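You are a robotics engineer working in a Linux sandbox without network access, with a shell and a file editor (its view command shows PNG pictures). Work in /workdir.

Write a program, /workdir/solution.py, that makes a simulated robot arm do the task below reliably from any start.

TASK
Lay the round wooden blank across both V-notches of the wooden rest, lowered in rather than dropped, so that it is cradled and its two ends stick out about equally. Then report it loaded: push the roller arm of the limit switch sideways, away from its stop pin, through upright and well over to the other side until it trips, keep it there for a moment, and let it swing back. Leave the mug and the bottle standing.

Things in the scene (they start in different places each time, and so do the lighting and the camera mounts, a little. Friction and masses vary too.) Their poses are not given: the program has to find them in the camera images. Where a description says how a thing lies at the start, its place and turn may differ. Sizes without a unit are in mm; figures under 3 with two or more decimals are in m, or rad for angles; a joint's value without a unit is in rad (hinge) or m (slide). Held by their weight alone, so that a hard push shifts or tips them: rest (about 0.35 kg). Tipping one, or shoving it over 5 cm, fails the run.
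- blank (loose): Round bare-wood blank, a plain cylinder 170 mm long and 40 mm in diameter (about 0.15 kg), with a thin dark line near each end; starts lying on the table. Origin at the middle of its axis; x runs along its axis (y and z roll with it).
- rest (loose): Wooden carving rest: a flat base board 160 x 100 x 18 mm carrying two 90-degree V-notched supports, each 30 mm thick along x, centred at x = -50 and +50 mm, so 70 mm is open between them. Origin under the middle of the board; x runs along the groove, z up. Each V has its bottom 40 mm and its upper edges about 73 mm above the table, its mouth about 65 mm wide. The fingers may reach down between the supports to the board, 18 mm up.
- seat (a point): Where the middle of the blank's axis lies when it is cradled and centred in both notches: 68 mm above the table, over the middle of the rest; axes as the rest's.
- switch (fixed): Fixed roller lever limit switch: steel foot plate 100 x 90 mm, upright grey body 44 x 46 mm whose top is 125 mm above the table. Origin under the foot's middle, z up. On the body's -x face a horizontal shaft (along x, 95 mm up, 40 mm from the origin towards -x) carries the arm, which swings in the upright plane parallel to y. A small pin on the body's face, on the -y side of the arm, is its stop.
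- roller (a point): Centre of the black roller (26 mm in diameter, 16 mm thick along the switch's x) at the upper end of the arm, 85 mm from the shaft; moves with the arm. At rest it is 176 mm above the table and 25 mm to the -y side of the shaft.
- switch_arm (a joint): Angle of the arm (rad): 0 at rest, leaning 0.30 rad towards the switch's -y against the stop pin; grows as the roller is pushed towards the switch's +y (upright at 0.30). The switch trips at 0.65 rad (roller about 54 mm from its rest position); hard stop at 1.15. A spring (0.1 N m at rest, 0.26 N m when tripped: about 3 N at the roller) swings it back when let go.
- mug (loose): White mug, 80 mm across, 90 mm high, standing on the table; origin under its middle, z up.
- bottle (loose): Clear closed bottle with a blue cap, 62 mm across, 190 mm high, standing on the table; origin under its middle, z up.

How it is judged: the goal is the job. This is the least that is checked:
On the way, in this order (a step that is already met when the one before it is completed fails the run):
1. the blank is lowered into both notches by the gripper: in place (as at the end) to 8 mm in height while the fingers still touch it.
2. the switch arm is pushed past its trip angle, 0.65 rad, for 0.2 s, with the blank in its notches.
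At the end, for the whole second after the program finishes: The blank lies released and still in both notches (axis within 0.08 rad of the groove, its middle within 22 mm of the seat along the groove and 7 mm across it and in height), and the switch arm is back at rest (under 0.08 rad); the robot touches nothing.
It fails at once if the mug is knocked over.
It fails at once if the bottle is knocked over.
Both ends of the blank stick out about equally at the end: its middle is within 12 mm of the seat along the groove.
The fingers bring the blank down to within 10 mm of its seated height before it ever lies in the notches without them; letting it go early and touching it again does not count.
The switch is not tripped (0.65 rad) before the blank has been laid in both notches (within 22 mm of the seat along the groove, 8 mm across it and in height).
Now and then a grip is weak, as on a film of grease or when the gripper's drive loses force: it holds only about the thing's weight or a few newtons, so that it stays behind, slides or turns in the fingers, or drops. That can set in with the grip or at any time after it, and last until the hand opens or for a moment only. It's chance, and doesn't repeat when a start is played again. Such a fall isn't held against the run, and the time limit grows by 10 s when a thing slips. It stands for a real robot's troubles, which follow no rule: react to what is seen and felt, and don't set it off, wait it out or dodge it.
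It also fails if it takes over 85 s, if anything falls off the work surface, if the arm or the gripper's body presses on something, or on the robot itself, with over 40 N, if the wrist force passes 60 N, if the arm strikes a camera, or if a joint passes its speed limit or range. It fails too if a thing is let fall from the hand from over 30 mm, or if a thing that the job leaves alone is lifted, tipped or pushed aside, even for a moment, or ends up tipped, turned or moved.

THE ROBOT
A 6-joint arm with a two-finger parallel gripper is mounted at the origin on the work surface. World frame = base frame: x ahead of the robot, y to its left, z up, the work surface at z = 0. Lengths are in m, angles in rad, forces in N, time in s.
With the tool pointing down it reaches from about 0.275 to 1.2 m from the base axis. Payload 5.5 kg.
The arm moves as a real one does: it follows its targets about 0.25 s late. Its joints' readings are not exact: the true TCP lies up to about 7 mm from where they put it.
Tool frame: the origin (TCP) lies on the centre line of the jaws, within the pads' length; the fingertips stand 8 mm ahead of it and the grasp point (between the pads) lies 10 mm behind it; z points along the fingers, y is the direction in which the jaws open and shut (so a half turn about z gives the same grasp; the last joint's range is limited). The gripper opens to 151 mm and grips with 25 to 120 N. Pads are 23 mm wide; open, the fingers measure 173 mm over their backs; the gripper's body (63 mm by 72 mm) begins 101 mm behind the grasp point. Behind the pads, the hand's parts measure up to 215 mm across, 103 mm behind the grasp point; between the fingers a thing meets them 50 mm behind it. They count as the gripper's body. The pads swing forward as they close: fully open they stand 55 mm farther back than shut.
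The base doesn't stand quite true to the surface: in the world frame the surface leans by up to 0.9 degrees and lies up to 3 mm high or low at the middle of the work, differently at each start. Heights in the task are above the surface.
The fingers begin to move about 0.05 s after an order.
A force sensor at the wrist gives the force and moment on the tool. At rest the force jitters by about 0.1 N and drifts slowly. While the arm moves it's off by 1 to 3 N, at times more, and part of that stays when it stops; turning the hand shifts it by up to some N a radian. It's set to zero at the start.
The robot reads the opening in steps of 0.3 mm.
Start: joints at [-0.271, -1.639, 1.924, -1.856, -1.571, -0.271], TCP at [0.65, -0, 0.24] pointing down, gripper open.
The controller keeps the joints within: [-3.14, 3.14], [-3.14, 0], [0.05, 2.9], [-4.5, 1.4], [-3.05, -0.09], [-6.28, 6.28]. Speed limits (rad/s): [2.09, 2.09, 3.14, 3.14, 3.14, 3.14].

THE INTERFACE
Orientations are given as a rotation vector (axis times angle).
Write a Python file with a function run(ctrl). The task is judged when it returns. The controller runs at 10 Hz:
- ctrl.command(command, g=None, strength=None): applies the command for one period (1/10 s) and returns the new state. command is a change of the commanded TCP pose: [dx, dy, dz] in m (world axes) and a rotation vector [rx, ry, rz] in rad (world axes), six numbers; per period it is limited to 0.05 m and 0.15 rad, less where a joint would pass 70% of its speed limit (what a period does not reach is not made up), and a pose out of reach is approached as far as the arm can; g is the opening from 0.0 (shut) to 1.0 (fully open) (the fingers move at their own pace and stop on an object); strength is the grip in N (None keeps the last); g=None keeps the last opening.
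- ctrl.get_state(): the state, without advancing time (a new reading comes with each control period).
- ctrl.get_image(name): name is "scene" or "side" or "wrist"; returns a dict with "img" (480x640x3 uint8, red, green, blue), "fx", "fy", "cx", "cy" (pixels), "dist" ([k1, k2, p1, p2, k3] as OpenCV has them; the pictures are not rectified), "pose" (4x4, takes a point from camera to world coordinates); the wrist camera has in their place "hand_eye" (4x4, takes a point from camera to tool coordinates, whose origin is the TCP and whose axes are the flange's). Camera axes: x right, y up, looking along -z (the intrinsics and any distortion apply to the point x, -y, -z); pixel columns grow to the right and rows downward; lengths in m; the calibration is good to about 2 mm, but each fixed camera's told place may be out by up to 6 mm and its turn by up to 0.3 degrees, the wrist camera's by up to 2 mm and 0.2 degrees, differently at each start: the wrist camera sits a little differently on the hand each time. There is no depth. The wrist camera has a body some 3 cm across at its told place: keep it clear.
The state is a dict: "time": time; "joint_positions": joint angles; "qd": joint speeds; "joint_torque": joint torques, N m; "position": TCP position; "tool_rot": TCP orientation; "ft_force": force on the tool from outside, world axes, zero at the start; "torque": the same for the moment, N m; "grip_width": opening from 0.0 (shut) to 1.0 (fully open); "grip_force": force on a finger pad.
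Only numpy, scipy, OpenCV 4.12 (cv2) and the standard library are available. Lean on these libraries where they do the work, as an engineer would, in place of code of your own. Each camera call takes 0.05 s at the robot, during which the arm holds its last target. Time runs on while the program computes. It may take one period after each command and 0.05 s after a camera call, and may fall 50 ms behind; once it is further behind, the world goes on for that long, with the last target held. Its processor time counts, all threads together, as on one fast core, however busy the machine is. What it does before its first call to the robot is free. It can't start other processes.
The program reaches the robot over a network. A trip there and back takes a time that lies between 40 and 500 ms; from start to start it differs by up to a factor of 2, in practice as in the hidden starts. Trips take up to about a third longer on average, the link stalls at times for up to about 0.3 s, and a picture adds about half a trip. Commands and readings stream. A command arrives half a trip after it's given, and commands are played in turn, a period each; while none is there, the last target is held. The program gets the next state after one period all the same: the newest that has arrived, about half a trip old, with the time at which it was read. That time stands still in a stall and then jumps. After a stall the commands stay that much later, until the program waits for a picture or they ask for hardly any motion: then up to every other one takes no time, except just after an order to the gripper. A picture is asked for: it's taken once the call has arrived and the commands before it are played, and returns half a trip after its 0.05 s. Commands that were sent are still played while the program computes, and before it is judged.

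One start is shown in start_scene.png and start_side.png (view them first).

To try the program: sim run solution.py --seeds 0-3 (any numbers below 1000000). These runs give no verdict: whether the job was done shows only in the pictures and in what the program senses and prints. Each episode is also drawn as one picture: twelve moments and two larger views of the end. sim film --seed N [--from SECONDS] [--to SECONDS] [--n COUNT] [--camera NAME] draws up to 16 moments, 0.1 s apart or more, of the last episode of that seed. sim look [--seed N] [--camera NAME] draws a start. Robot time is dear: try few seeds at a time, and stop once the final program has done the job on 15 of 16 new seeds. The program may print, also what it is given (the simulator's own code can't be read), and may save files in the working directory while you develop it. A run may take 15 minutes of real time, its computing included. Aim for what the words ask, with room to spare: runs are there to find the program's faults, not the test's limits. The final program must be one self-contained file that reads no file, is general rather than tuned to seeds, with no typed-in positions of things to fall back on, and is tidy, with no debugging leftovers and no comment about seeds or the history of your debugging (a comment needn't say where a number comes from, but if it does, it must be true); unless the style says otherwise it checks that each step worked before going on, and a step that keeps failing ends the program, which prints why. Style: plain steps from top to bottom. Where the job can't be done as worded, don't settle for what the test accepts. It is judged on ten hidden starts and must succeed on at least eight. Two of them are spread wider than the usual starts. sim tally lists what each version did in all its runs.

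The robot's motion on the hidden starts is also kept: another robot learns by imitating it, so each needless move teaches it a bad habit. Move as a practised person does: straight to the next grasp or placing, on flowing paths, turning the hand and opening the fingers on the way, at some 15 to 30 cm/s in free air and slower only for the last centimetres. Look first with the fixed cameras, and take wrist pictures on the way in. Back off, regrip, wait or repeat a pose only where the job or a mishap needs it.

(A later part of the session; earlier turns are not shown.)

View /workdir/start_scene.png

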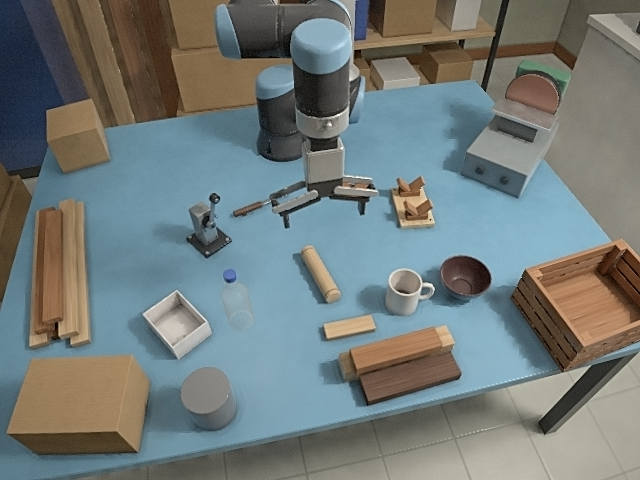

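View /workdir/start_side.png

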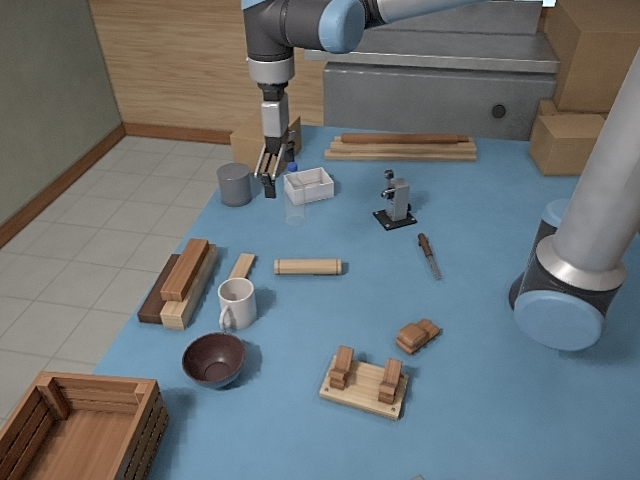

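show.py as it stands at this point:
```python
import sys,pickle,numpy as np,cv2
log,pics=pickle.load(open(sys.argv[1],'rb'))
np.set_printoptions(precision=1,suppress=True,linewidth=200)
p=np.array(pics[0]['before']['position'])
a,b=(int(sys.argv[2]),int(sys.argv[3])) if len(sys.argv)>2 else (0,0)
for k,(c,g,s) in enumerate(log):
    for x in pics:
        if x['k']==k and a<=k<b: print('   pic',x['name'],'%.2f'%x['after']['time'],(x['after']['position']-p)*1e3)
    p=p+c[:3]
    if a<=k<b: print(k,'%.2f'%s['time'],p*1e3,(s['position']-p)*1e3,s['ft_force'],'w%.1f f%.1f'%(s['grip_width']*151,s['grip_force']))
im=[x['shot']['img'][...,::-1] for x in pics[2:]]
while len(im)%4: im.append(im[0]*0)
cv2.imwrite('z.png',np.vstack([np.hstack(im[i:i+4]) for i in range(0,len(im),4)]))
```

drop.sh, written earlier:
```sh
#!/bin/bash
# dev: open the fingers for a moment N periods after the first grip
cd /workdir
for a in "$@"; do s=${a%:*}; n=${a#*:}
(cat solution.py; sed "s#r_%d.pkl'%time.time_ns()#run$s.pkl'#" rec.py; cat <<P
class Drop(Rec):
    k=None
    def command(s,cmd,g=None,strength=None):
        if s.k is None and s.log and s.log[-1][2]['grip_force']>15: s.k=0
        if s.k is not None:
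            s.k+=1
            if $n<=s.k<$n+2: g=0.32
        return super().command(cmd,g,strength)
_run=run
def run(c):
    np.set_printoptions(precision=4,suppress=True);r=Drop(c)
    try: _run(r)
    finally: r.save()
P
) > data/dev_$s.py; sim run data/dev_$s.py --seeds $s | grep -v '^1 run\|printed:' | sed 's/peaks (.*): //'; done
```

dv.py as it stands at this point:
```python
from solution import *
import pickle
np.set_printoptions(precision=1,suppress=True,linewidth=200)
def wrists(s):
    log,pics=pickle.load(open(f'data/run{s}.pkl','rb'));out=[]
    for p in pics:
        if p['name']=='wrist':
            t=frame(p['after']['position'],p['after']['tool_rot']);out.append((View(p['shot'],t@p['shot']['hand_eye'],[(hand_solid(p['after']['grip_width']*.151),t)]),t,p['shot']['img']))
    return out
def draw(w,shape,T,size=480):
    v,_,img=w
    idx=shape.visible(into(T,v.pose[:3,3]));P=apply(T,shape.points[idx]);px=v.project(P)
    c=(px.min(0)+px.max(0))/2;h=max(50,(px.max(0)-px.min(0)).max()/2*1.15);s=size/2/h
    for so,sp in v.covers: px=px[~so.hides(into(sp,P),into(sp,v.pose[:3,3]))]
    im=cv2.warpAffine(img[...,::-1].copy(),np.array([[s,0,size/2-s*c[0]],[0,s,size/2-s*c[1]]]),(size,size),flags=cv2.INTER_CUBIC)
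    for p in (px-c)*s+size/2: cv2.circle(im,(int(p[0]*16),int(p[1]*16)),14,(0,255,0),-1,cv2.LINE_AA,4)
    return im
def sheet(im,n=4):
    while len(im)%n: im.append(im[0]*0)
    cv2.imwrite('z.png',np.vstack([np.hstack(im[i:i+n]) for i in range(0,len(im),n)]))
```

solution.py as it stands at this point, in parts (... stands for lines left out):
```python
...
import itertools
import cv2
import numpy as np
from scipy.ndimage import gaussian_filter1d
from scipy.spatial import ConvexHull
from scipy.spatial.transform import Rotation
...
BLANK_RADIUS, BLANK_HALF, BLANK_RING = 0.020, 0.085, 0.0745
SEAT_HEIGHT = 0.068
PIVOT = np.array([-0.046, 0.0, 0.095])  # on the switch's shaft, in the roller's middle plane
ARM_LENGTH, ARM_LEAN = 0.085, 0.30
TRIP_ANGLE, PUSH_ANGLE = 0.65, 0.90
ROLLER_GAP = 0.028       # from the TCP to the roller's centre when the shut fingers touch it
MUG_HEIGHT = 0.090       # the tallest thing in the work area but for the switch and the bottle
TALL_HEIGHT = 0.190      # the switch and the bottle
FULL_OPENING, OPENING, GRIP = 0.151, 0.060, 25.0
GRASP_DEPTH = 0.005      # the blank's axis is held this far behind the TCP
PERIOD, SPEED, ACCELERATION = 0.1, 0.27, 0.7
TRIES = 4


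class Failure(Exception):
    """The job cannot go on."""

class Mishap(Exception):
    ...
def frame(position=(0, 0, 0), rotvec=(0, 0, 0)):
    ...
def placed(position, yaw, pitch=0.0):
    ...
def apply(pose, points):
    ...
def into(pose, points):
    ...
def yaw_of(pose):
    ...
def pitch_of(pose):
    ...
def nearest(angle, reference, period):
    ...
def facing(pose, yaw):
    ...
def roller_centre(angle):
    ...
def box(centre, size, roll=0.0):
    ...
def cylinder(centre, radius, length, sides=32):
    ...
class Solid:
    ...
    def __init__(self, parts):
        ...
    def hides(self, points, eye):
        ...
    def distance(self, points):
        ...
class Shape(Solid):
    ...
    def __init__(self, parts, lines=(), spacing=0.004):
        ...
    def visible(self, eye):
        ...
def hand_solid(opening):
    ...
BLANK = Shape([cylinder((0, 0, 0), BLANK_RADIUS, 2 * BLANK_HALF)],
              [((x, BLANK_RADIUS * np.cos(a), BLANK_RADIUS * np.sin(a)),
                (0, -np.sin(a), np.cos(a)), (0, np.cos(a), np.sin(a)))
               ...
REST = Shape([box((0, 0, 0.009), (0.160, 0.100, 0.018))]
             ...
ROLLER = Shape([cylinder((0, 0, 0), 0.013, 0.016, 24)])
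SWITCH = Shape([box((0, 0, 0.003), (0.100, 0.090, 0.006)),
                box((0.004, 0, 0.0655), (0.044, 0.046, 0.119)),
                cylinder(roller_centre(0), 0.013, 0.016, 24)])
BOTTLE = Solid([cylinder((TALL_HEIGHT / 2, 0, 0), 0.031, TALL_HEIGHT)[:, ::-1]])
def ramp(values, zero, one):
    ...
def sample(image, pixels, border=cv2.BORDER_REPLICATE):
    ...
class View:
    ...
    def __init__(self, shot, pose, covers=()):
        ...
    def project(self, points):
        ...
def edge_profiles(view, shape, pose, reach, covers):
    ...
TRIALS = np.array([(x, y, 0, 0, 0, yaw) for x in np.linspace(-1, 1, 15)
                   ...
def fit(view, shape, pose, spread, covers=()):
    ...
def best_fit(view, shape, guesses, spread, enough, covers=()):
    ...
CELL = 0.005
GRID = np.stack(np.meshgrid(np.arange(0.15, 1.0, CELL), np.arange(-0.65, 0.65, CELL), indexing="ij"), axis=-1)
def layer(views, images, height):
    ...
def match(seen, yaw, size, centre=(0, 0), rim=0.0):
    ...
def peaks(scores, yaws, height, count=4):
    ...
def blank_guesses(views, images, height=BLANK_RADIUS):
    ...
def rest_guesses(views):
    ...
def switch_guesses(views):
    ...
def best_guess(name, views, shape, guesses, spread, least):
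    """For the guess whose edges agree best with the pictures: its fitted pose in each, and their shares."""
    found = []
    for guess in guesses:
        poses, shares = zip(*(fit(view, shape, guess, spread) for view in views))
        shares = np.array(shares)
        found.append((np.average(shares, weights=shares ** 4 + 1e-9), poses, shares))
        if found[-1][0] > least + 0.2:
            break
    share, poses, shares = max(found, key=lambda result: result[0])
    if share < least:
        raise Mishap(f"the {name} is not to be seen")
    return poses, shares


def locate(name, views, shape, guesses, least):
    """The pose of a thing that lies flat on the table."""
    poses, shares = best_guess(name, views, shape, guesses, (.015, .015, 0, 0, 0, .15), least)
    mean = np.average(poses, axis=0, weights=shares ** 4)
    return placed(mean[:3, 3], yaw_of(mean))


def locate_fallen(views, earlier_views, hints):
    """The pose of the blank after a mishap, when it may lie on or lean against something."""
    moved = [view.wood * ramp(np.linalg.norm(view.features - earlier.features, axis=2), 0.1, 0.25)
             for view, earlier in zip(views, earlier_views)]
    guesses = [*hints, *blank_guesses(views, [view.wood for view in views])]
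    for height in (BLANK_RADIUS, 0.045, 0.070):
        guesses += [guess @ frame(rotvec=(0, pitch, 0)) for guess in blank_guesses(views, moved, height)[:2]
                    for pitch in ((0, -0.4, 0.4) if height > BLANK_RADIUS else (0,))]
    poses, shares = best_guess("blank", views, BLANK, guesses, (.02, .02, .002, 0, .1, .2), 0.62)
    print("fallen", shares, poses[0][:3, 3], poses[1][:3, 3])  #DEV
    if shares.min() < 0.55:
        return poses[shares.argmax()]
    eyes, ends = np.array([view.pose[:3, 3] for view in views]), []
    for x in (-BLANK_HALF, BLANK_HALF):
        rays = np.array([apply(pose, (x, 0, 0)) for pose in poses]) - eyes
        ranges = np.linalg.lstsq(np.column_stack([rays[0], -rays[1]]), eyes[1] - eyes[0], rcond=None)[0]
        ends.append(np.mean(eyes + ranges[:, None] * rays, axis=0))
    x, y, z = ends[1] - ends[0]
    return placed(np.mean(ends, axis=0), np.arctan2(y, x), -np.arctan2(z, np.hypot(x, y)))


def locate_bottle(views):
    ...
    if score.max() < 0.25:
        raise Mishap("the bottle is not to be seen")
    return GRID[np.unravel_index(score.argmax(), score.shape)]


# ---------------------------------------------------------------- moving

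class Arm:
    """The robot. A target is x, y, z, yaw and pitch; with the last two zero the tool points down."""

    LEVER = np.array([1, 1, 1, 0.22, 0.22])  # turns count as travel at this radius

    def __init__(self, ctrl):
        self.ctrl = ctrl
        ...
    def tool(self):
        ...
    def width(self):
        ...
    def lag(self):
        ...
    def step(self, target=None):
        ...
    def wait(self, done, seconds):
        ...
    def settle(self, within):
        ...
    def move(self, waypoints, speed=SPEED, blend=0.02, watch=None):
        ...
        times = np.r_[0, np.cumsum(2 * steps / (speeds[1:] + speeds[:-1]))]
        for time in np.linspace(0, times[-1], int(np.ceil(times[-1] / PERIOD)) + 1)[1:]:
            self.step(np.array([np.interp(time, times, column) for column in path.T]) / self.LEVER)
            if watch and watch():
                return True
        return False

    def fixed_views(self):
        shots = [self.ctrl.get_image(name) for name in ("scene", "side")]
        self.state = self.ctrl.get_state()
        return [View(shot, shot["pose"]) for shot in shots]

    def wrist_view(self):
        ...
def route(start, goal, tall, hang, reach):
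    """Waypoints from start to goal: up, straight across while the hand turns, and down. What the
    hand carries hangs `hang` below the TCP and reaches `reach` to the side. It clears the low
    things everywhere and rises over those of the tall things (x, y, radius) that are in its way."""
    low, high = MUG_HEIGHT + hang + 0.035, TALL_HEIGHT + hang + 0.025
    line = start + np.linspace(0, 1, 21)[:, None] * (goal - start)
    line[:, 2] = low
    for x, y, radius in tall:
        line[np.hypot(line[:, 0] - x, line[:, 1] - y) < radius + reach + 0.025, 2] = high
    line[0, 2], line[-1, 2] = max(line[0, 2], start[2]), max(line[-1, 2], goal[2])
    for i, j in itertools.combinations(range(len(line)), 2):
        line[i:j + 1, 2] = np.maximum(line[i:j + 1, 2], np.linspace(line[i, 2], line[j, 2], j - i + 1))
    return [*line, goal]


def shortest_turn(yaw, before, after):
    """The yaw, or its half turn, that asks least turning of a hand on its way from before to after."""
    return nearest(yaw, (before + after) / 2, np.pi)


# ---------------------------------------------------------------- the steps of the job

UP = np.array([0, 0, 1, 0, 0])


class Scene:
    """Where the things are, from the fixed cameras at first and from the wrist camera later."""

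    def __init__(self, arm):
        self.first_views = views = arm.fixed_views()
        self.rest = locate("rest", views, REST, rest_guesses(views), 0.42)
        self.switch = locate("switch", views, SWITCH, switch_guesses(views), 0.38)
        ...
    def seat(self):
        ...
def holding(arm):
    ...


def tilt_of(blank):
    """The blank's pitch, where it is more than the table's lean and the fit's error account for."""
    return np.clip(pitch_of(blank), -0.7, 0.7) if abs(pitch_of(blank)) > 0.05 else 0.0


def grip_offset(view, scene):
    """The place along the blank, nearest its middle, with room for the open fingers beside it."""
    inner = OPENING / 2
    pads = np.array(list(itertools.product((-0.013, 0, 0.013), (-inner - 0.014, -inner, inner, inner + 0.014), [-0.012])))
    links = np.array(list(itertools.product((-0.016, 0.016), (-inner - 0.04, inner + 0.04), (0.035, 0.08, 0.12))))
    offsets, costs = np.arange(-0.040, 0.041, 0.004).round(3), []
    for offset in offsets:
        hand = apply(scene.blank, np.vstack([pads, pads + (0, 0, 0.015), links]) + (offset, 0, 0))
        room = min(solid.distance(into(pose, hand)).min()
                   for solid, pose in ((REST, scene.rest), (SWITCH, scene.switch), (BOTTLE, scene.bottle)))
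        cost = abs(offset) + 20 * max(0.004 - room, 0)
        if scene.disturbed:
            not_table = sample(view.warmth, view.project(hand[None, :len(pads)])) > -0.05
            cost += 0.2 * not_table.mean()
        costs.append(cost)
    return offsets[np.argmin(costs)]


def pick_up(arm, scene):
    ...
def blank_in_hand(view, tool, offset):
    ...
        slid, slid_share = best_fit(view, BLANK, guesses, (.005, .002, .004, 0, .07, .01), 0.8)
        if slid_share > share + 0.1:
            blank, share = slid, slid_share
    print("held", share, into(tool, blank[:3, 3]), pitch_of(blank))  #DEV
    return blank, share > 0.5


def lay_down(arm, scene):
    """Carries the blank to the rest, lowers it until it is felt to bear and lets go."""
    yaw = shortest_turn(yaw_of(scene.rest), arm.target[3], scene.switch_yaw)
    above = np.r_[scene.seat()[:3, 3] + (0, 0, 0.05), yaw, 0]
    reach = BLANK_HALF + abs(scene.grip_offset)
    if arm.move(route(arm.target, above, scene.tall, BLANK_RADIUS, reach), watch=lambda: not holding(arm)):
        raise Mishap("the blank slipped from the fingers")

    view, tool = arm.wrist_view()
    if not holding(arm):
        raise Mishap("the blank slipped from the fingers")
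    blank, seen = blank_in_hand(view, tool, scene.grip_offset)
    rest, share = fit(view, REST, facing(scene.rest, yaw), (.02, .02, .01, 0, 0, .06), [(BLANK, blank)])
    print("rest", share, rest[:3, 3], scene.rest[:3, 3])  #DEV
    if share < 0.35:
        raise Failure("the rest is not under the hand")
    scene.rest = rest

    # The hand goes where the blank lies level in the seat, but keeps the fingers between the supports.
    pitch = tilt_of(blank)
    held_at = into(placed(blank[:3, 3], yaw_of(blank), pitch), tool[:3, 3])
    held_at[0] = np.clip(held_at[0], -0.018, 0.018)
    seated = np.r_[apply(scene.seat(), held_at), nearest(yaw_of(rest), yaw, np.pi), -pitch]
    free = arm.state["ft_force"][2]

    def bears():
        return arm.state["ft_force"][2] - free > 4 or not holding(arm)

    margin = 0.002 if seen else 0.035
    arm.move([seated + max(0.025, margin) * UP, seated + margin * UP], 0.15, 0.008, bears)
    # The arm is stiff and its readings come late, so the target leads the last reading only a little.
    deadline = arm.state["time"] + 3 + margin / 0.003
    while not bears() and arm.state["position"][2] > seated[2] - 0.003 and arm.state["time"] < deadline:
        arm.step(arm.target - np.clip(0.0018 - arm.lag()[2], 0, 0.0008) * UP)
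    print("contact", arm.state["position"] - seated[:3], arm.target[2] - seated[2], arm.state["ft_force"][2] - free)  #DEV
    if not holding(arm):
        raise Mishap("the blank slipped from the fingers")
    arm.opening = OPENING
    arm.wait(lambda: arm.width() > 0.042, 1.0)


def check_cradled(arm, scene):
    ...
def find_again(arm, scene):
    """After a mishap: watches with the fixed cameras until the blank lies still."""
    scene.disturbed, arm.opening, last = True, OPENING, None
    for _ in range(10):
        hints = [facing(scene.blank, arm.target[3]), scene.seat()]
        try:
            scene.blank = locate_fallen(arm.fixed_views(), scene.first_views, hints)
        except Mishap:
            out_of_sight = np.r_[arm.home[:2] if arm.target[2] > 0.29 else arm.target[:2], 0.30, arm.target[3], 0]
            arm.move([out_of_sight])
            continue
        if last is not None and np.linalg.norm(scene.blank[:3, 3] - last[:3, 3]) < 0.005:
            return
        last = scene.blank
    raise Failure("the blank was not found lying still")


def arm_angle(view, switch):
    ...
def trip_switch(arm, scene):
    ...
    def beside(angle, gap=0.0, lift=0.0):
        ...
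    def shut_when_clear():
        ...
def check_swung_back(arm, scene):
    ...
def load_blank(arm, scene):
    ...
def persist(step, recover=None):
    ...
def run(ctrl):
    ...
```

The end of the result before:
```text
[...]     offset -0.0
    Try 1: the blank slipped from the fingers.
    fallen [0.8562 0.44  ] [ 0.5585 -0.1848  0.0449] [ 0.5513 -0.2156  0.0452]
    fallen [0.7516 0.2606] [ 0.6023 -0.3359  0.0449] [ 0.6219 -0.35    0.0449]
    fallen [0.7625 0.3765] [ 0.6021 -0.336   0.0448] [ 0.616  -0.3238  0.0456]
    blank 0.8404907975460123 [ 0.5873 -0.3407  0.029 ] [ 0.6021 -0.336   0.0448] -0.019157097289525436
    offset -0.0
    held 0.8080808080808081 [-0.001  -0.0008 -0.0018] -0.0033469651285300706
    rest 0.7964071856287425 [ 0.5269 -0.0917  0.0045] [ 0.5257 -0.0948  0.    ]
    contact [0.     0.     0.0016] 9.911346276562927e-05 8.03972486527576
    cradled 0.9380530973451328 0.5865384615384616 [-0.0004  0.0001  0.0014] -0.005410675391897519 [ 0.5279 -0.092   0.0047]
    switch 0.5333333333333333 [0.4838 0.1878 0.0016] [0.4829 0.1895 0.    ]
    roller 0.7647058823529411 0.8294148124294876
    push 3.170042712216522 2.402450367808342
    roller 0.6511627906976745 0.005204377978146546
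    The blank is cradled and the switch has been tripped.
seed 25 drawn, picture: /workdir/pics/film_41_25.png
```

```bash
cd /workdir; python3 - <<'E'
s=open('solution.py').read()
def rep(a,b):
    global s
    assert s.count(a)==1,a
    s=s.replace(a,b)
rep('''def locate_fallen(views, earlier_views, hints):''','''def locate_fallen(views, earlier_views, last_seen, seat):''')
rep("guesses = [*hints, *","guesses = [last_seen, seat, *")
rep('''    if shares.min() < 0.55:
        return poses[shares.argmax()]
    eyes, ends = np.array([view.pose[:3, 3] for view in views]), []
''','''    eyes, ends = np.array([view.pose[:3, 3] for view in views]), []
    if shares.min() < 0.55:
        # One picture leaves the height open: away from the rest, take the blank to lie on the table.
        pose, eye = poses[shares.argmax()], eyes[shares.argmax()]
        if np.all(np.abs(into(seat, pose[:3, 3])[:2]) < (0.13, 0.10)):
            return pose
        ray = pose[:3, 3] - eye
        return placed(eye + ray * (BLANK_RADIUS - eye[2]) / ray[2], yaw_of(pose))
''')
rep('''        hints = [facing(scene.blank, arm.target[3]), scene.seat()]
''','')
rep("scene.first_views, hints)","scene.first_views, scene.blank, scene.seat())")
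rep('''    low, high = MUG''','''    if np.linalg.norm((goal - start)[:2]) < 0.025 and abs(goal[3] - start[3]) < 0.2:
        return [np.r_[start[:2], max(start[2], goal[2]), start[3:]], goal]
    low, high = MUG''')
open('solution.py','w').write(s)
E
./drop.sh 25:21 24:19 21:21 29:30
```

```text
seed 25: ran (22.86 s, 1.38 s of it while the program computed)
  {'wrist_N': 10.19, 'joint_speed': 0.24}
    blank 0.918918918918919 [ 0.5378 -0.3725  0.0268] [ 0.5343 -0.373   0.02  ] -0.0022799859848522796
    offset -0.0
    Try 1: the blank slipped from the fingers.
    fallen [0.7301 0.9   ] [ 0.521  -0.0982  0.068 ] [ 0.5194 -0.0975  0.068 ]
    fallen [0.681  0.9333] [ 0.5196 -0.0979  0.067 ] [ 0.5194 -0.0988  0.067 ]
    blank 0.8648648648648649 [ 0.5241 -0.0972  0.0793] [ 0.5196 -0.098   0.0673] -0.05334169645699678
    offset -0.0
    held 0.8061224489795918 [-0.0023 -0.0006  0.0016] 0.04612815413330942
    rest 0.7202380952380952 [ 0.5275 -0.0952  0.0039] [ 0.5257 -0.0948  0.    ]
    contact [ 0.     -0.      0.0031] 0.0020000000000000018 4.975010845817211
    cradled 0.956140350877193 0.6190476190476191 [-0.0004  0.0002  0.0015] -0.005159017889081836 [ 0.5281 -0.0953  0.0047]
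    switch 0.5240384615384616 [0.4838 0.1876 0.0014] [0.4829 0.1895 0.    ]
    roller 0.8235294117647058 0.8297767129611111
    push 3.4454320670699166 2.408793903887272
    roller 0.5813953488372093 0.0034087612005656576
    The blank is cradled and the switch has been tripped.
seed 25 drawn, picture: /workdir/pics/film_42_25.png
seed 24: ran (27.72 s, 3.98 s of it while the program computed)
  {'wrist_N': 15.01, 'joint_speed': 0.24}
    blank 0.8068965517241379 [0.5457 0.2937 0.0262] [0.5433 0.2875 0.02  ] -0.0030409511356315356
    offset -0.0
    Try 1: the blank slipped from the fingers.
    fallen [0.5714 0.7988] [0.5058 0.0761 0.045 ] [0.499  0.0544 0.0451]
    fallen [0.5563 0.811 ] [0.4947 0.0582 0.045 ] [0.4987 0.0541 0.0451]
    fallen [0.4969 0.8232] [0.5278 0.065  0.0487] [0.4979 0.058  0.0486]
    blank 0.4144736842105263 [0.4819 0.0676 0.0592] [0.4979 0.058  0.0486] -0.004334083869021648
    Try 2: the blank is not under the hand.
    fallen [0.5975 0.8171] [0.5156 0.0714 0.0487] [0.498  0.0578 0.0486]
    fallen [0.5723 0.8049] [0.5157 0.0713 0.0482] [0.4981 0.0572 0.048 ]
    blank 0.7413793103448276 [0.495  0.0864 0.073 ] [0.5044 0.0672 0.0477] -0.02443066136175947
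    offset -0.008
    held 0.7904761904761904 [ 0.0075 -0.001  -0.0036] -0.008954176702547978
    rest 0.6842105263157895 [0.4948 0.0889 0.0039] [0.492  0.0847 0.    ]
    contact [ 0.     -0.0001  0.0003] -0.0011439270867365653 6.94831853404526
    cradled 0.7226890756302521 0.582089552238806 [-0.0005 -0.0011 -0.0008] -0.010541486449880672 [0.4963 0.0893 0.005 ]
    switch 0.49282296650717705 [ 0.4496 -0.1917 -0.0001] [ 0.4498 -0.192   0.    ]
    roller 0.7647058823529411 0.8190293102676922
    push 2.801663083698185 2.3206420987844467
    roller 0.5116279069767442 0.012760234840236584
    The blank is cradled and the switch has been tripped.
seed 24 drawn, picture: /workdir/pics/film_43_24.png
seed 21: ran (31.78 s, 3.92 s of it while the program computed)
  {'wrist_N': 56.91, 'joint_speed': 0.34}
    blank 0.918918918918919 [ 0.5786 -0.2697  0.028 ] [ 0.572  -0.2652  0.02  ] -0.007157252541289487
    offset -0.0
    Try 1: the blank slipped from the fingers.
    fallen [0.8049 0.4024] [0.5361 0.0439 0.0202] [0.54   0.0459 0.02  ]
    fallen [0.8148 0.697 ] [ 0.5116 -0.0113  0.0199] [ 0.4854 -0.0383  0.021 ]
    fallen [0.7963 0.7805] [ 0.447  -0.1153  0.02  ] [ 0.4405 -0.1276  0.0199]
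    fallen [0.8086 0.8282] [ 0.4314 -0.1387  0.02  ] [ 0.433  -0.1409  0.0198]
    fallen [0.8025 0.8221] [ 0.4313 -0.1387  0.02  ] [ 0.4331 -0.1408  0.0198]
    blank 0.9662162162162162 [ 0.4397 -0.1435  0.0294] [ 0.4328 -0.1387  0.0216] -0.020228734595675688
    offset -0.0
    held 0.65 [ 0.0003  0.     -0.0048] 0.008851293678742595
    rest 0.881578947368421 [0.469  0.409  0.0051] [0.4627 0.4126 0.    ]
    contact [0.0009 0.0006 0.0059] 0.0020000000000000018 39.99243693398687
    cradled 0.8771929824561403 0.7019230769230769 [-0.0008  0.0004  0.0005] -0.002823247511677975 [0.471  0.409  0.0048]
    switch 0.5397489539748954 [0.5162 0.1358 0.0005] [0.5081 0.1436 0.    ]
    roller 0.7894736842105263 0.8513373497784666
    push 3.8563819379286897 2.4293532595038414
    roller 0.5813953488372093 0.0026412506839033623
    The blank is cradled and the switch has been tripped.
seed 21 drawn, picture: /workdir/pics/film_44_21.png
seed 29: stopped at 13.14 s: the force at the wrist passed 60 N (13.14 s, 1.79 s of it while the program computed)
  {'wrist_N': 65.15, 'joint_speed': 0.29}
    blank 0.8783783783783784 [0.4793 0.3826 0.0189] [0.4813 0.3831 0.02  ] -0.0025418385557635674
    offset -0.0
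    Try 1: the blank slipped from the fingers.
    fallen [0.5472 0.7879] [ 0.4612 -0.1574  0.0445] [ 0.4391 -0.179   0.0452]
    fallen [0.519  0.8467] [ 0.465  -0.1576  0.0452] [ 0.4393 -0.1789  0.0452]
    blank 0.6241610738255033 [ 0.4263 -0.1838  0.0165] [ 0.4393 -0.1789  0.0452] 0.0511128111608658
    offset 0.04
seed 29 drawn, picture: /workdir/pics/film_45_29.png
```

```bash
cd /workdir; python3 show.py data/run21.pkl 0 0; python3 - <<'E'
from dv import *
im=[]
W=wrists(21)
v,t,_=W[2]
for z in (-.005,0,.003):
  for p in (0,-.04,.04):
    T,sh=fit(v,BLANK,placed(apply(t,(0,0,z)),yaw_of(t),p),(.005,.002,.003,0,.03,.01));print(z,p,'%.2f'%sh,into(t,T[:3,3])*1e3,'%.3f'%pitch_of(T))
    if p==0 and z<.001: im.append(draw(W[2],BLANK,T,640))
im.append(cv2.resize(W[1][2][:,80:560,::-1],(640,640)))
log,pics=pickle.load(open('data/run29.pkl','rb'))
for p in pics[-3:]: im.append(cv2.resize({'wrist':p['shot']['img'][:,80:560],'scene':p['shot']['img'][110:310,130:330],'side':p['shot']['img'][110:310,260:460]}[p['name']][...,::-1],(640,640)))
sheet(im,3)
log,pics=pickle.load(open('data/run21.pkl','rb'));print([(p['name'],p['k']) for p in pics])
p=[p for p in pics if p['name']=='wrist'][1];print(p['before']['position']*1e3,p['after']['position']*1e3,p['before']['time'],p['after']['time'])
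E
cp z.png z2.png; python3 show.py data/run21.pkl 0 400 | awk '/pic wrist/{n++} n==3' | cut -c1-110
```

View /workdir/z2.png

```text
-0.005 0 0.65 [ 0.3  0.  -4.8] 0.009
-0.005 -0.04 0.66 [ 0.6  0.8 -0.5] -0.022
-0.005 0.04 0.66 [-0.7  0.3 -3.2] 0.043
0 0 0.79 [0.1 1.  1.1] -0.008
0 -0.04 0.81 [0.2 0.9 0.8] -0.012
0 0.04 0.69 [-0.9  0.5 -1.8] 0.045
0.003 0 0.79 [-0.1  1.   1.5] -0.005
0.003 -0.04 0.79 [0.1 1.  1.2] -0.010
0.003 0.04 0.68 [-0.5  1.2  2.6] 0.008
[('scene', 0), ('side', 0), ('wrist', 23), ('scene', 62), ('side', 62), ('scene', 62), ('side', 62), ('scene', 62), ('side', 62), ('scene', 62), ('side', 62), ('scene', 62), ('side', 62), ('wrist', 83), ('wrist', 139), ('wrist', 153), ('wrist', 174), ('wrist', 192), ('wrist', 208)]
[ 433.3 -137.2  106.6] [ 432.9 -138.5  102. ] 15.9 16.2083
   pic wrist 22.11 [-0.1 -0.4  0.6]
139 22.23 [463.3 412.3 115.4] [-0.8  0.2  2.7] [ 0.3  0.1 -1.5] w38.0 f31.0
140 22.32 [465.2 411.2 107.8] [-2.6  1.3 10.3] [ 0.6 -0.1 -1.4] w38.0 f31.0
141 22.43 [467.7 409.8  95.6] [-4.9  2.7 22. ] [ 0.6  0.  -1.3] w38.0 f31.0
142 22.52 [468.6 409.2  83.9] [-5.4  3.1 32. ] [ 0.3 -0.6 -0.6] w38.0 f31.0
143 22.62 [468.7 409.1  76.6] [-4.4  2.7 35. ] [0.3 0.5 0.2] w38.0 f31.0
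144 22.73 [468.7 409.1  72.3] [-2.9  1.9 32.1] [ 0.7  0.2 -1.2] w38.0 f31.0
145 22.81 [468.7 409.1  70.2] [-1.8  1.2 26.6] [ 0.3 -0.8 -0.6] w38.0 f31.0
146 22.93 [468.7 409.1  70.2] [-0.9  0.5 16.5] [-0.2 -0.6 -2.2] w38.0 f31.0
147 23.02 [468.7 409.1  70.2] [-0.5  0.2 10.1] [-0.5 -0.5 -1.9] w38.0 f31.0
148 23.10 [468.7 409.1  70.2] [-0.3  0.2  6. ] [1.1 2.  2.5] w38.0 f31.2
149 23.23 [468.7 409.1  70.2] [0.9 0.6 3.9] [-11.2  -3.4  39.1] w38.0 f34.8
150 23.31 [468.7 409.1  70.2] [1.6 1.  3.7] [-13.2  -5.1  48.8] w38.0 f35.8
151 23.43 [468.7 409.1  70.2] [2.2 1.2 3.6] [-14.3  -5.6  54.4] w38.0 f36.4
152 23.51 [468.7 409.1  70.2] [1.5 0.8 2.4] [0.  0.2 0.2] w44.4 f0.0
```

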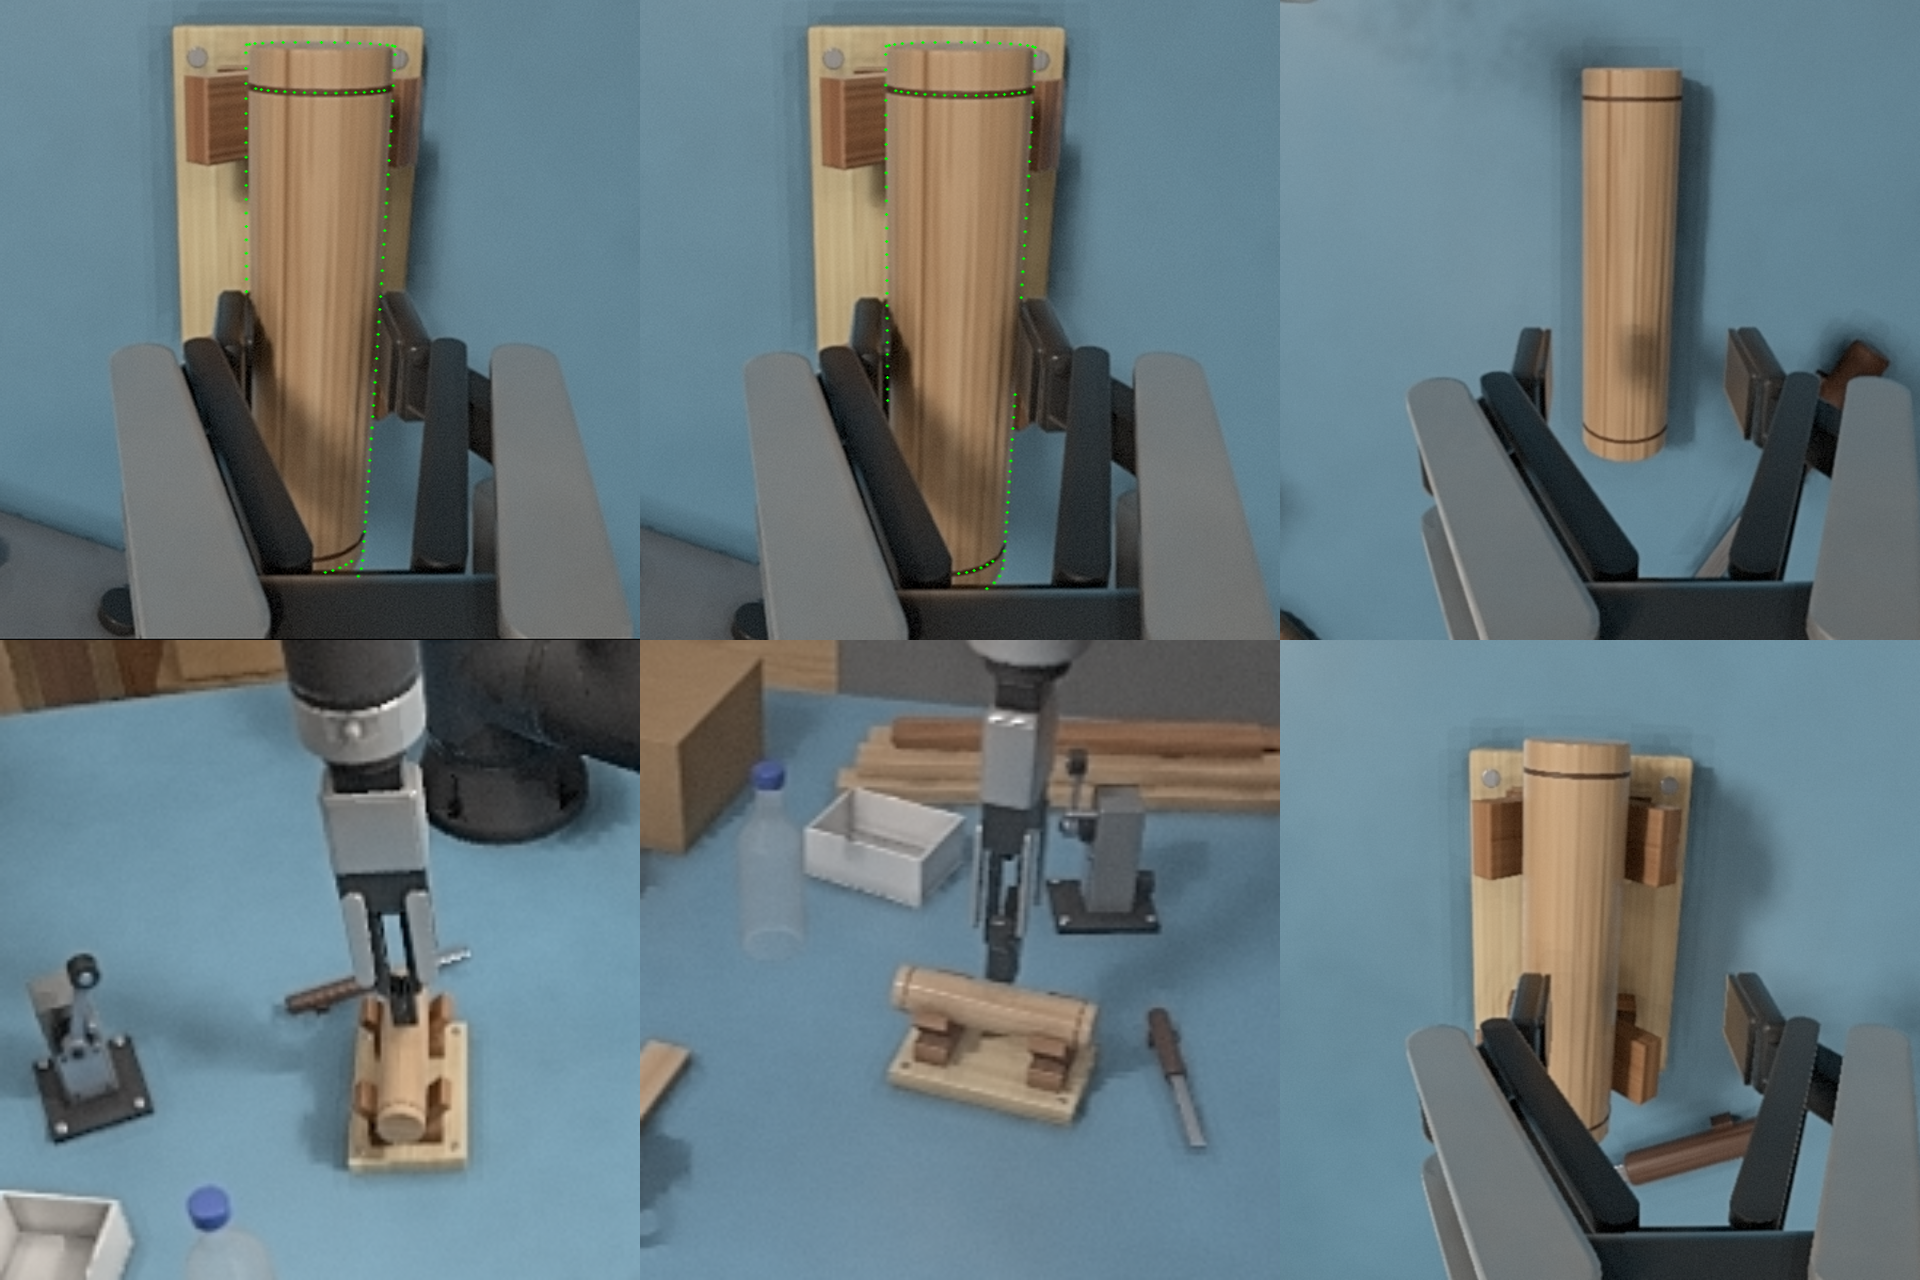

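```bash
cd /workdir; python3 - <<'E'
s=open('solution.py').read()
def rep(a,b):
    global s
    assert s.count(a)==1,a
    s=s.replace(a,b)
rep('''        shares = np.array(shares)
        found.append((np.average(shares, weights=shares ** 4 + 1e-9), poses, shares))
        if found[-1][0] > least + 0.2:
            break
    share, poses, shares = max(found, key=lambda result: result[0])
    if share < least:
        raise Mishap(f"the {name} is not to be seen")
    return poses, shares
''','''        if max(shares) > least:
            found.append((poses, np.array(shares)))
        if np.mean(shares) > least + 0.15:
            break
    if not found:
        raise Mishap(f"the {name} is not to be seen")
    return max(found, key=lambda result: np.sum(result[1] ** 2))
''')
rep("(.02, .02, .002, 0, .1, .2), 0.62)","(.02, .02, .002, 0, .1, .2), 0.66)")
rep('''        if np.all(np.abs(into(seat, pose[:3, 3])[:2]) < (0.13, 0.10)):
''','''        if near_seat(pose, seat):
''')
rep('''def locate_fallen(''','''def near_seat(blank, seat):
    return np.all(np.abs(into(seat, blank[:3, 3])[:2]) < (0.12, 0.06))


def locate_fallen(''')
rep('''    def fixed_views(self):''','''    def feel_down(self, height, lead, watch):
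        """Sinks to this height, or until watch() is true, which it tells. The arm is stiff and its
        readings come late, so the target never runs more than `lead` below the last reading."""
        deadline = self.state["time"] + 8
        while not watch() and self.state["position"][2] > height + 0.001 and self.state["time"] < deadline:
            drop = min(np.clip(lead - self.lag()[2], 0, lead / 2), max(self.target[2] - height, 0))
            self.step(self.target - drop * UP)
        return watch()

    def fixed_views(self):''')
rep('''UP = np.array([0, 0, 1, 0, 0])


class Scene''','class Scene')
rep('''class Arm:''','''UP = np.array([0, 0, 1, 0, 0])


class Arm:''')
a=s.index("def grip_offset(");b=s.index("def lay_down")
s=s[:a]+'''def crowding(view, scene, along, aside=0.0, lift=0.0):
    """How crowded the open hand is at a place on the blank: how far it reaches into a 4 mm margin
    round the known things, and the share of the ground under its pads that is not bare table."""
    inner = OPENING / 2
    pads = np.array(list(itertools.product((-0.013, 0, 0.013), (-inner - 0.014, -inner, inner, inner + 0.014),
                                           (-0.012, 0.003))))
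    links = np.array(list(itertools.product((-0.016, 0.016), (-inner - 0.04, inner + 0.04), (0.035, 0.08, 0.12))))
    hand = apply(scene.blank, np.vstack([pads, links]) + (along, aside, lift))
    room = min(solid.distance(into(pose, hand)).min()
               for solid, pose in ((REST, scene.rest), (SWITCH, scene.switch), (BOTTLE, scene.bottle)))
    warmth = sample(view.warmth, view.project(hand[None, :len(pads)]))
    # Lifted pads clear a wooden board. At the start the blank lies free of the unknown things.
    cluttered = (warmth > -0.05) & ~((warmth > 0.1) & (lift > 0)) & scene.disturbed
    return np.array([max(0.004 - room, 0), cluttered.mean()])


def choose_grip(view, scene):
    """Where along the blank to grip, nearest its middle; how far to roll it aside first, if it
    lies against something low; and whether the fingers must feel their way down."""
    options = []
    for along in sorted(np.arange(-10, 11) * 0.004, key=abs):
        for aside in (0, -0.025, 0.025) if scene.blank[2, 3] < 0.035 else (0,):
            crowd = crowding(view, scene, along, aside)
            if aside:
                crowd += crowding(view, scene, along, lift=STRADDLE)
            options.append((abs(along) + 2 * abs(aside) + crowd @ (20, 0.2), along, aside, crowd))
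        if options[0][0] == 0:
            break
    _, along, aside, crowd = min(options, key=lambda option: option[0])
    print("grip", along, aside, crowd)  #DEV
    if crowd[0] > 0.008:
        raise Mishap("there is no room for the fingers beside the blank")
    return along, aside, scene.disturbed and bool(crowd.any() or aside)


def blank_below(view, scene, yaw):
    """The blank's pose in the wrist picture taken above it."""
    expected = facing(scene.blank, yaw)
    guesses = [expected @ frame((0, 0, z)) for z in (0, 0.012, -0.012)]
    if scene.disturbed:
        if near_seat(expected, scene.seat()):
            guesses += [facing(scene.seat(), yaw) @ frame((x, 0, 0.003)) for x in (0, 0.025, -0.025)]
        guesses += [expected @ frame((0, 0, z), (0, pitch, 0)) for z in (0, 0.02) for pitch in (.15, -.15, .3, -.3)]
    blank, share = best_fit(view, BLANK, guesses, (.02, .02, .01, 0, .08 if scene.disturbed else .01, .1), 0.85)
    blank, share = max((blank, share), fit(view, BLANK, blank, (.004, .004, .006, 0, .03, .02)), key=lambda f: f[1])
    print("blank", share, blank[:3, 3], scene.blank[:3, 3], pitch_of(blank))  #DEV
    if share < 0.68:
        raise Mishap("the blank is not made out under the hand")
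    return placed(blank[:3, 3], yaw_of(blank), tilt_of(blank))


def pick_up(arm, scene):
    """Goes to the blank, looks at it on the way down and grips it."""
    rest_yaw = shortest_turn(yaw_of(scene.rest), arm.target[3], scene.switch_yaw)
    yaw = shortest_turn(yaw_of(scene.blank), arm.target[3], rest_yaw)
    height = max(scene.blank[2, 3], SEAT_HEIGHT if near_seat(scene.blank, scene.seat()) else BLANK_RADIUS) + 0.08
    arm.opening = OPENING
    arm.move(route(arm.target, np.r_[scene.blank[:2, 3], height, yaw, 0], scene.tall, 0.010, 0.070))

    view, _ = arm.wrist_view()
    scene.blank = blank = blank_below(view, scene, yaw)
    scene.grip_offset, aside, crowded = choose_grip(view, scene)
    grasp = np.r_[apply(blank, (scene.grip_offset, 0, -GRASP_DEPTH)), nearest(yaw_of(blank), yaw, np.pi), pitch_of(blank)]
    free = arm.state["ft_force"][2]

    def touched():
        return arm.state["ft_force"][2] - free > 6

    if not crowded:
        blocked = arm.move([grasp + 0.045 * UP, grasp], 0.18, 0.01, touched)
    else:
        blocked = arm.move([grasp + 0.045 * UP, grasp + 0.022 * UP], 0.10, 0.01, touched)
        if aside and not (blocked or arm.feel_down(grasp[2] + STRADDLE, 0.003, touched)):
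            sideways = np.r_[blank[:3, 1] * np.sign(aside), 0, 0]
            play = OPENING / 2 - BLANK_RADIUS
            arm.move([arm.target + (abs(aside) + play) * sideways], 0.04)
            arm.move([arm.target - play * sideways], 0.04)
        blocked = blocked or arm.feel_down(grasp[2], 0.003, touched)
    if blocked:
        arm.move([arm.target + 0.06 * UP])
        raise Mishap("the fingers met something on the way down")

    arm.settle(0.008)
    arm.opening = 0.0
    arm.wait(lambda: arm.state["grip_force"] > GRIP / 2 or arm.width() < 0.028, 1.2)
    if not holding(arm) or arm.state["grip_force"] < GRIP / 2:
        arm.opening = OPENING
        arm.wait(lambda: arm.width() > 0.046, 1.0)
        arm.move([arm.target + 0.08 * UP])
        raise Mishap("the fingers have no firm grip on the blank")


def blank_in_hand(view, tool, offset):
    """The held blank's pose, and whether it was made out well. If it is not where it was gripped,
    it is looked for where it may have slid or turned to."""
    gripped = tool @ frame((0, 0, -GRASP_DEPTH), (np.pi, 0, 0))
    guesses = [gripped @ frame((-offset, 0, z)) for z in (0, -0.004, 0.004, -0.008, -0.012)]
    blank, share = best_fit(view, BLANK, guesses, (.005, .002, .003, 0, .03, .01), 0.9)
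    if share < 0.68:
        guesses = [gripped @ placed((0, 0, z), 0, pitch) @ frame((x - offset, 0, 0))
                   for pitch in (0, .1, -.1, .2, -.2, .32, -.32, .45, -.45, .6, -.6)
                   for z in (0, -0.008) for x in (0, -0.01, 0.01)]
        slid, slid_share = best_fit(view, BLANK, guesses, (.005, .002, .004, 0, .07, .01), 0.8)
        if slid_share > share + 0.05:
            blank, share = slid, slid_share
    print("held", share, into(tool, blank[:3, 3]), pitch_of(blank))  #DEV
    return blank, share > 0.66


'''+s[b:]
a=s.index("    margin = 0.002");b=s.index('    print("contact"')
s=s[:a]+'''    margin = 0.004 if seen else 0.018
    arm.move([seated + 0.025 * UP, seated + margin * UP], 0.15, 0.008, bears)
    arm.feel_down(seated[2] - 0.005, 0.002, bears)
'''+s[b:]
rep("PERIOD, SPEED","STRADDLE = 0.018         # lifted this far from the grip, the fingertips clear the rest's board\nPERIOD, SPEED")
open('solution.py','w').write(s)
E
cat > t8.py <<'E'
from dv import *
np.set_printoptions(precision=3)
for s in (24,25,29,21):
    log,pics=pickle.load(open(f'data/run{s}.pkl','rb'))
    class A:
        target=np.zeros(5)
        def fixed_views(s): return [View(p['shot'],p['shot']['pose']) for p in pics[:2]]
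    S=Scene(A());S.disturbed=True;print('seed',s,S.seat()[:3,3])
    for i in range(3,len(pics)):
        if pics[i]['name']=='scene':
            V=[View(p['shot'],p['shot']['pose']) for p in pics[i:i+2]]
            try: S.blank=locate_fallen(V,S.first_views,S.blank,S.seat());print('  ->',S.blank[:3,3],pitch_of(S.blank))
            except Mishap as e: print(e)
        if pics[i]['name']=='wrist' and pics[i-1]['name']=='side':
            p=pics[i];t=frame(p['after']['position'],p['after']['tool_rot']);v=View(p['shot'],t@p['shot']['hand_eye'],[(hand_solid(.06),t)])
            try: S.blank=blank_below(v,S,yaw_of(t));choose_grip(v,S)
            except Mishap as e: print(e)
E
python3 t8.py
```

```text
seed 24 [0.492 0.085 0.068]
fallen [0.571 0.799] [0.506 0.076 0.045] [0.499 0.054 0.045]
  -> [0.503 0.071 0.052] 0.004346996578341919
fallen [0.714 0.733] [0.511 0.074 0.047] [0.496 0.056 0.045]
  -> [0.502 0.07  0.049] 0.30557633738599876
fallen [0.712 0.707] [0.511 0.074 0.047] [0.496 0.056 0.045]
  -> [0.502 0.069 0.049] 0.30690087174445513
blank 0.8347826086956521 [0.495 0.085 0.073] [0.502 0.069 0.049] -0.026485655167731065
grip -0.02 0 [0.    0.458]
fallen [0.767 0.767] [0.494 0.082 0.04 ] [0.496 0.056 0.046]
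  -> [0.499 0.074 0.055] 0.3302332109729889
fallen [0.728 0.76 ] [0.494 0.082 0.039] [0.496 0.056 0.046]
  -> [0.499 0.074 0.056] 0.3159625182422
blank 0.7931034482758621 [0.497 0.088 0.074] [0.499 0.074 0.056] -0.03321742791017824
grip -0.004 0 [0.    0.542]
seed 25 [ 0.526 -0.095  0.068]
fallen [0.73 0.9 ] [ 0.521 -0.098  0.068] [ 0.519 -0.098  0.068]
  -> [ 0.52  -0.098  0.067] 0.012296257622858468
fallen [0.681 0.933] [ 0.52  -0.098  0.067] [ 0.519 -0.099  0.067]
  -> [ 0.52  -0.098  0.067] 0.018693408516210874
blank 0.8648648648648649 [ 0.523 -0.098  0.081] [ 0.52  -0.098  0.067] -0.05312719386047662
grip 0.0 0 [0.   0.75]
seed 29 [ 0.437 -0.146  0.068]
fallen [0.683 0.739] [ 0.445 -0.152  0.068] [ 0.436 -0.147  0.068]
  -> [ 0.437 -0.153  0.062] -0.0028382935863077775
fallen [0.634 0.794] [ 0.454 -0.154  0.062] [ 0.437 -0.155  0.062]
  -> [ 0.441 -0.157  0.056] -0.01885568924736353
blank 0.8640776699029126 [ 0.439 -0.154  0.074] [ 0.441 -0.157  0.056] 0.0013156354347407739
grip 0.0 0 [0.   0.75]
seed 21 [0.463 0.413 0.068]
fallen [0.805 0.402] [0.536 0.044 0.02 ] [0.54  0.046 0.02 ]
  -> [0.536 0.044 0.02 ] -0.0
fallen [0.815 0.697] [ 0.512 -0.011  0.02 ] [ 0.485 -0.038  0.021]
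  -> [ 0.496 -0.019  0.023] 0.034024866922101805
fallen [0.796 0.78 ] [ 0.447 -0.115  0.02 ] [ 0.441 -0.128  0.02 ]
  -> [ 0.443 -0.118  0.023] -0.013469846455465067
fallen [0.809 0.828] [ 0.431 -0.139  0.02 ] [ 0.433 -0.141  0.02 ]
  -> [ 0.433 -0.139  0.021] -0.004136551143264979
fallen [0.802 0.822] [ 0.431 -0.139  0.02 ] [ 0.433 -0.141  0.02 ]
  -> [ 0.433 -0.139  0.022] -0.004033416724764353
blank 0.9662162162162162 [ 0.44  -0.144  0.028] [ 0.433 -0.139  0.022] -0.02140821968109365
grip 0.0 0 [0. 0.]
```

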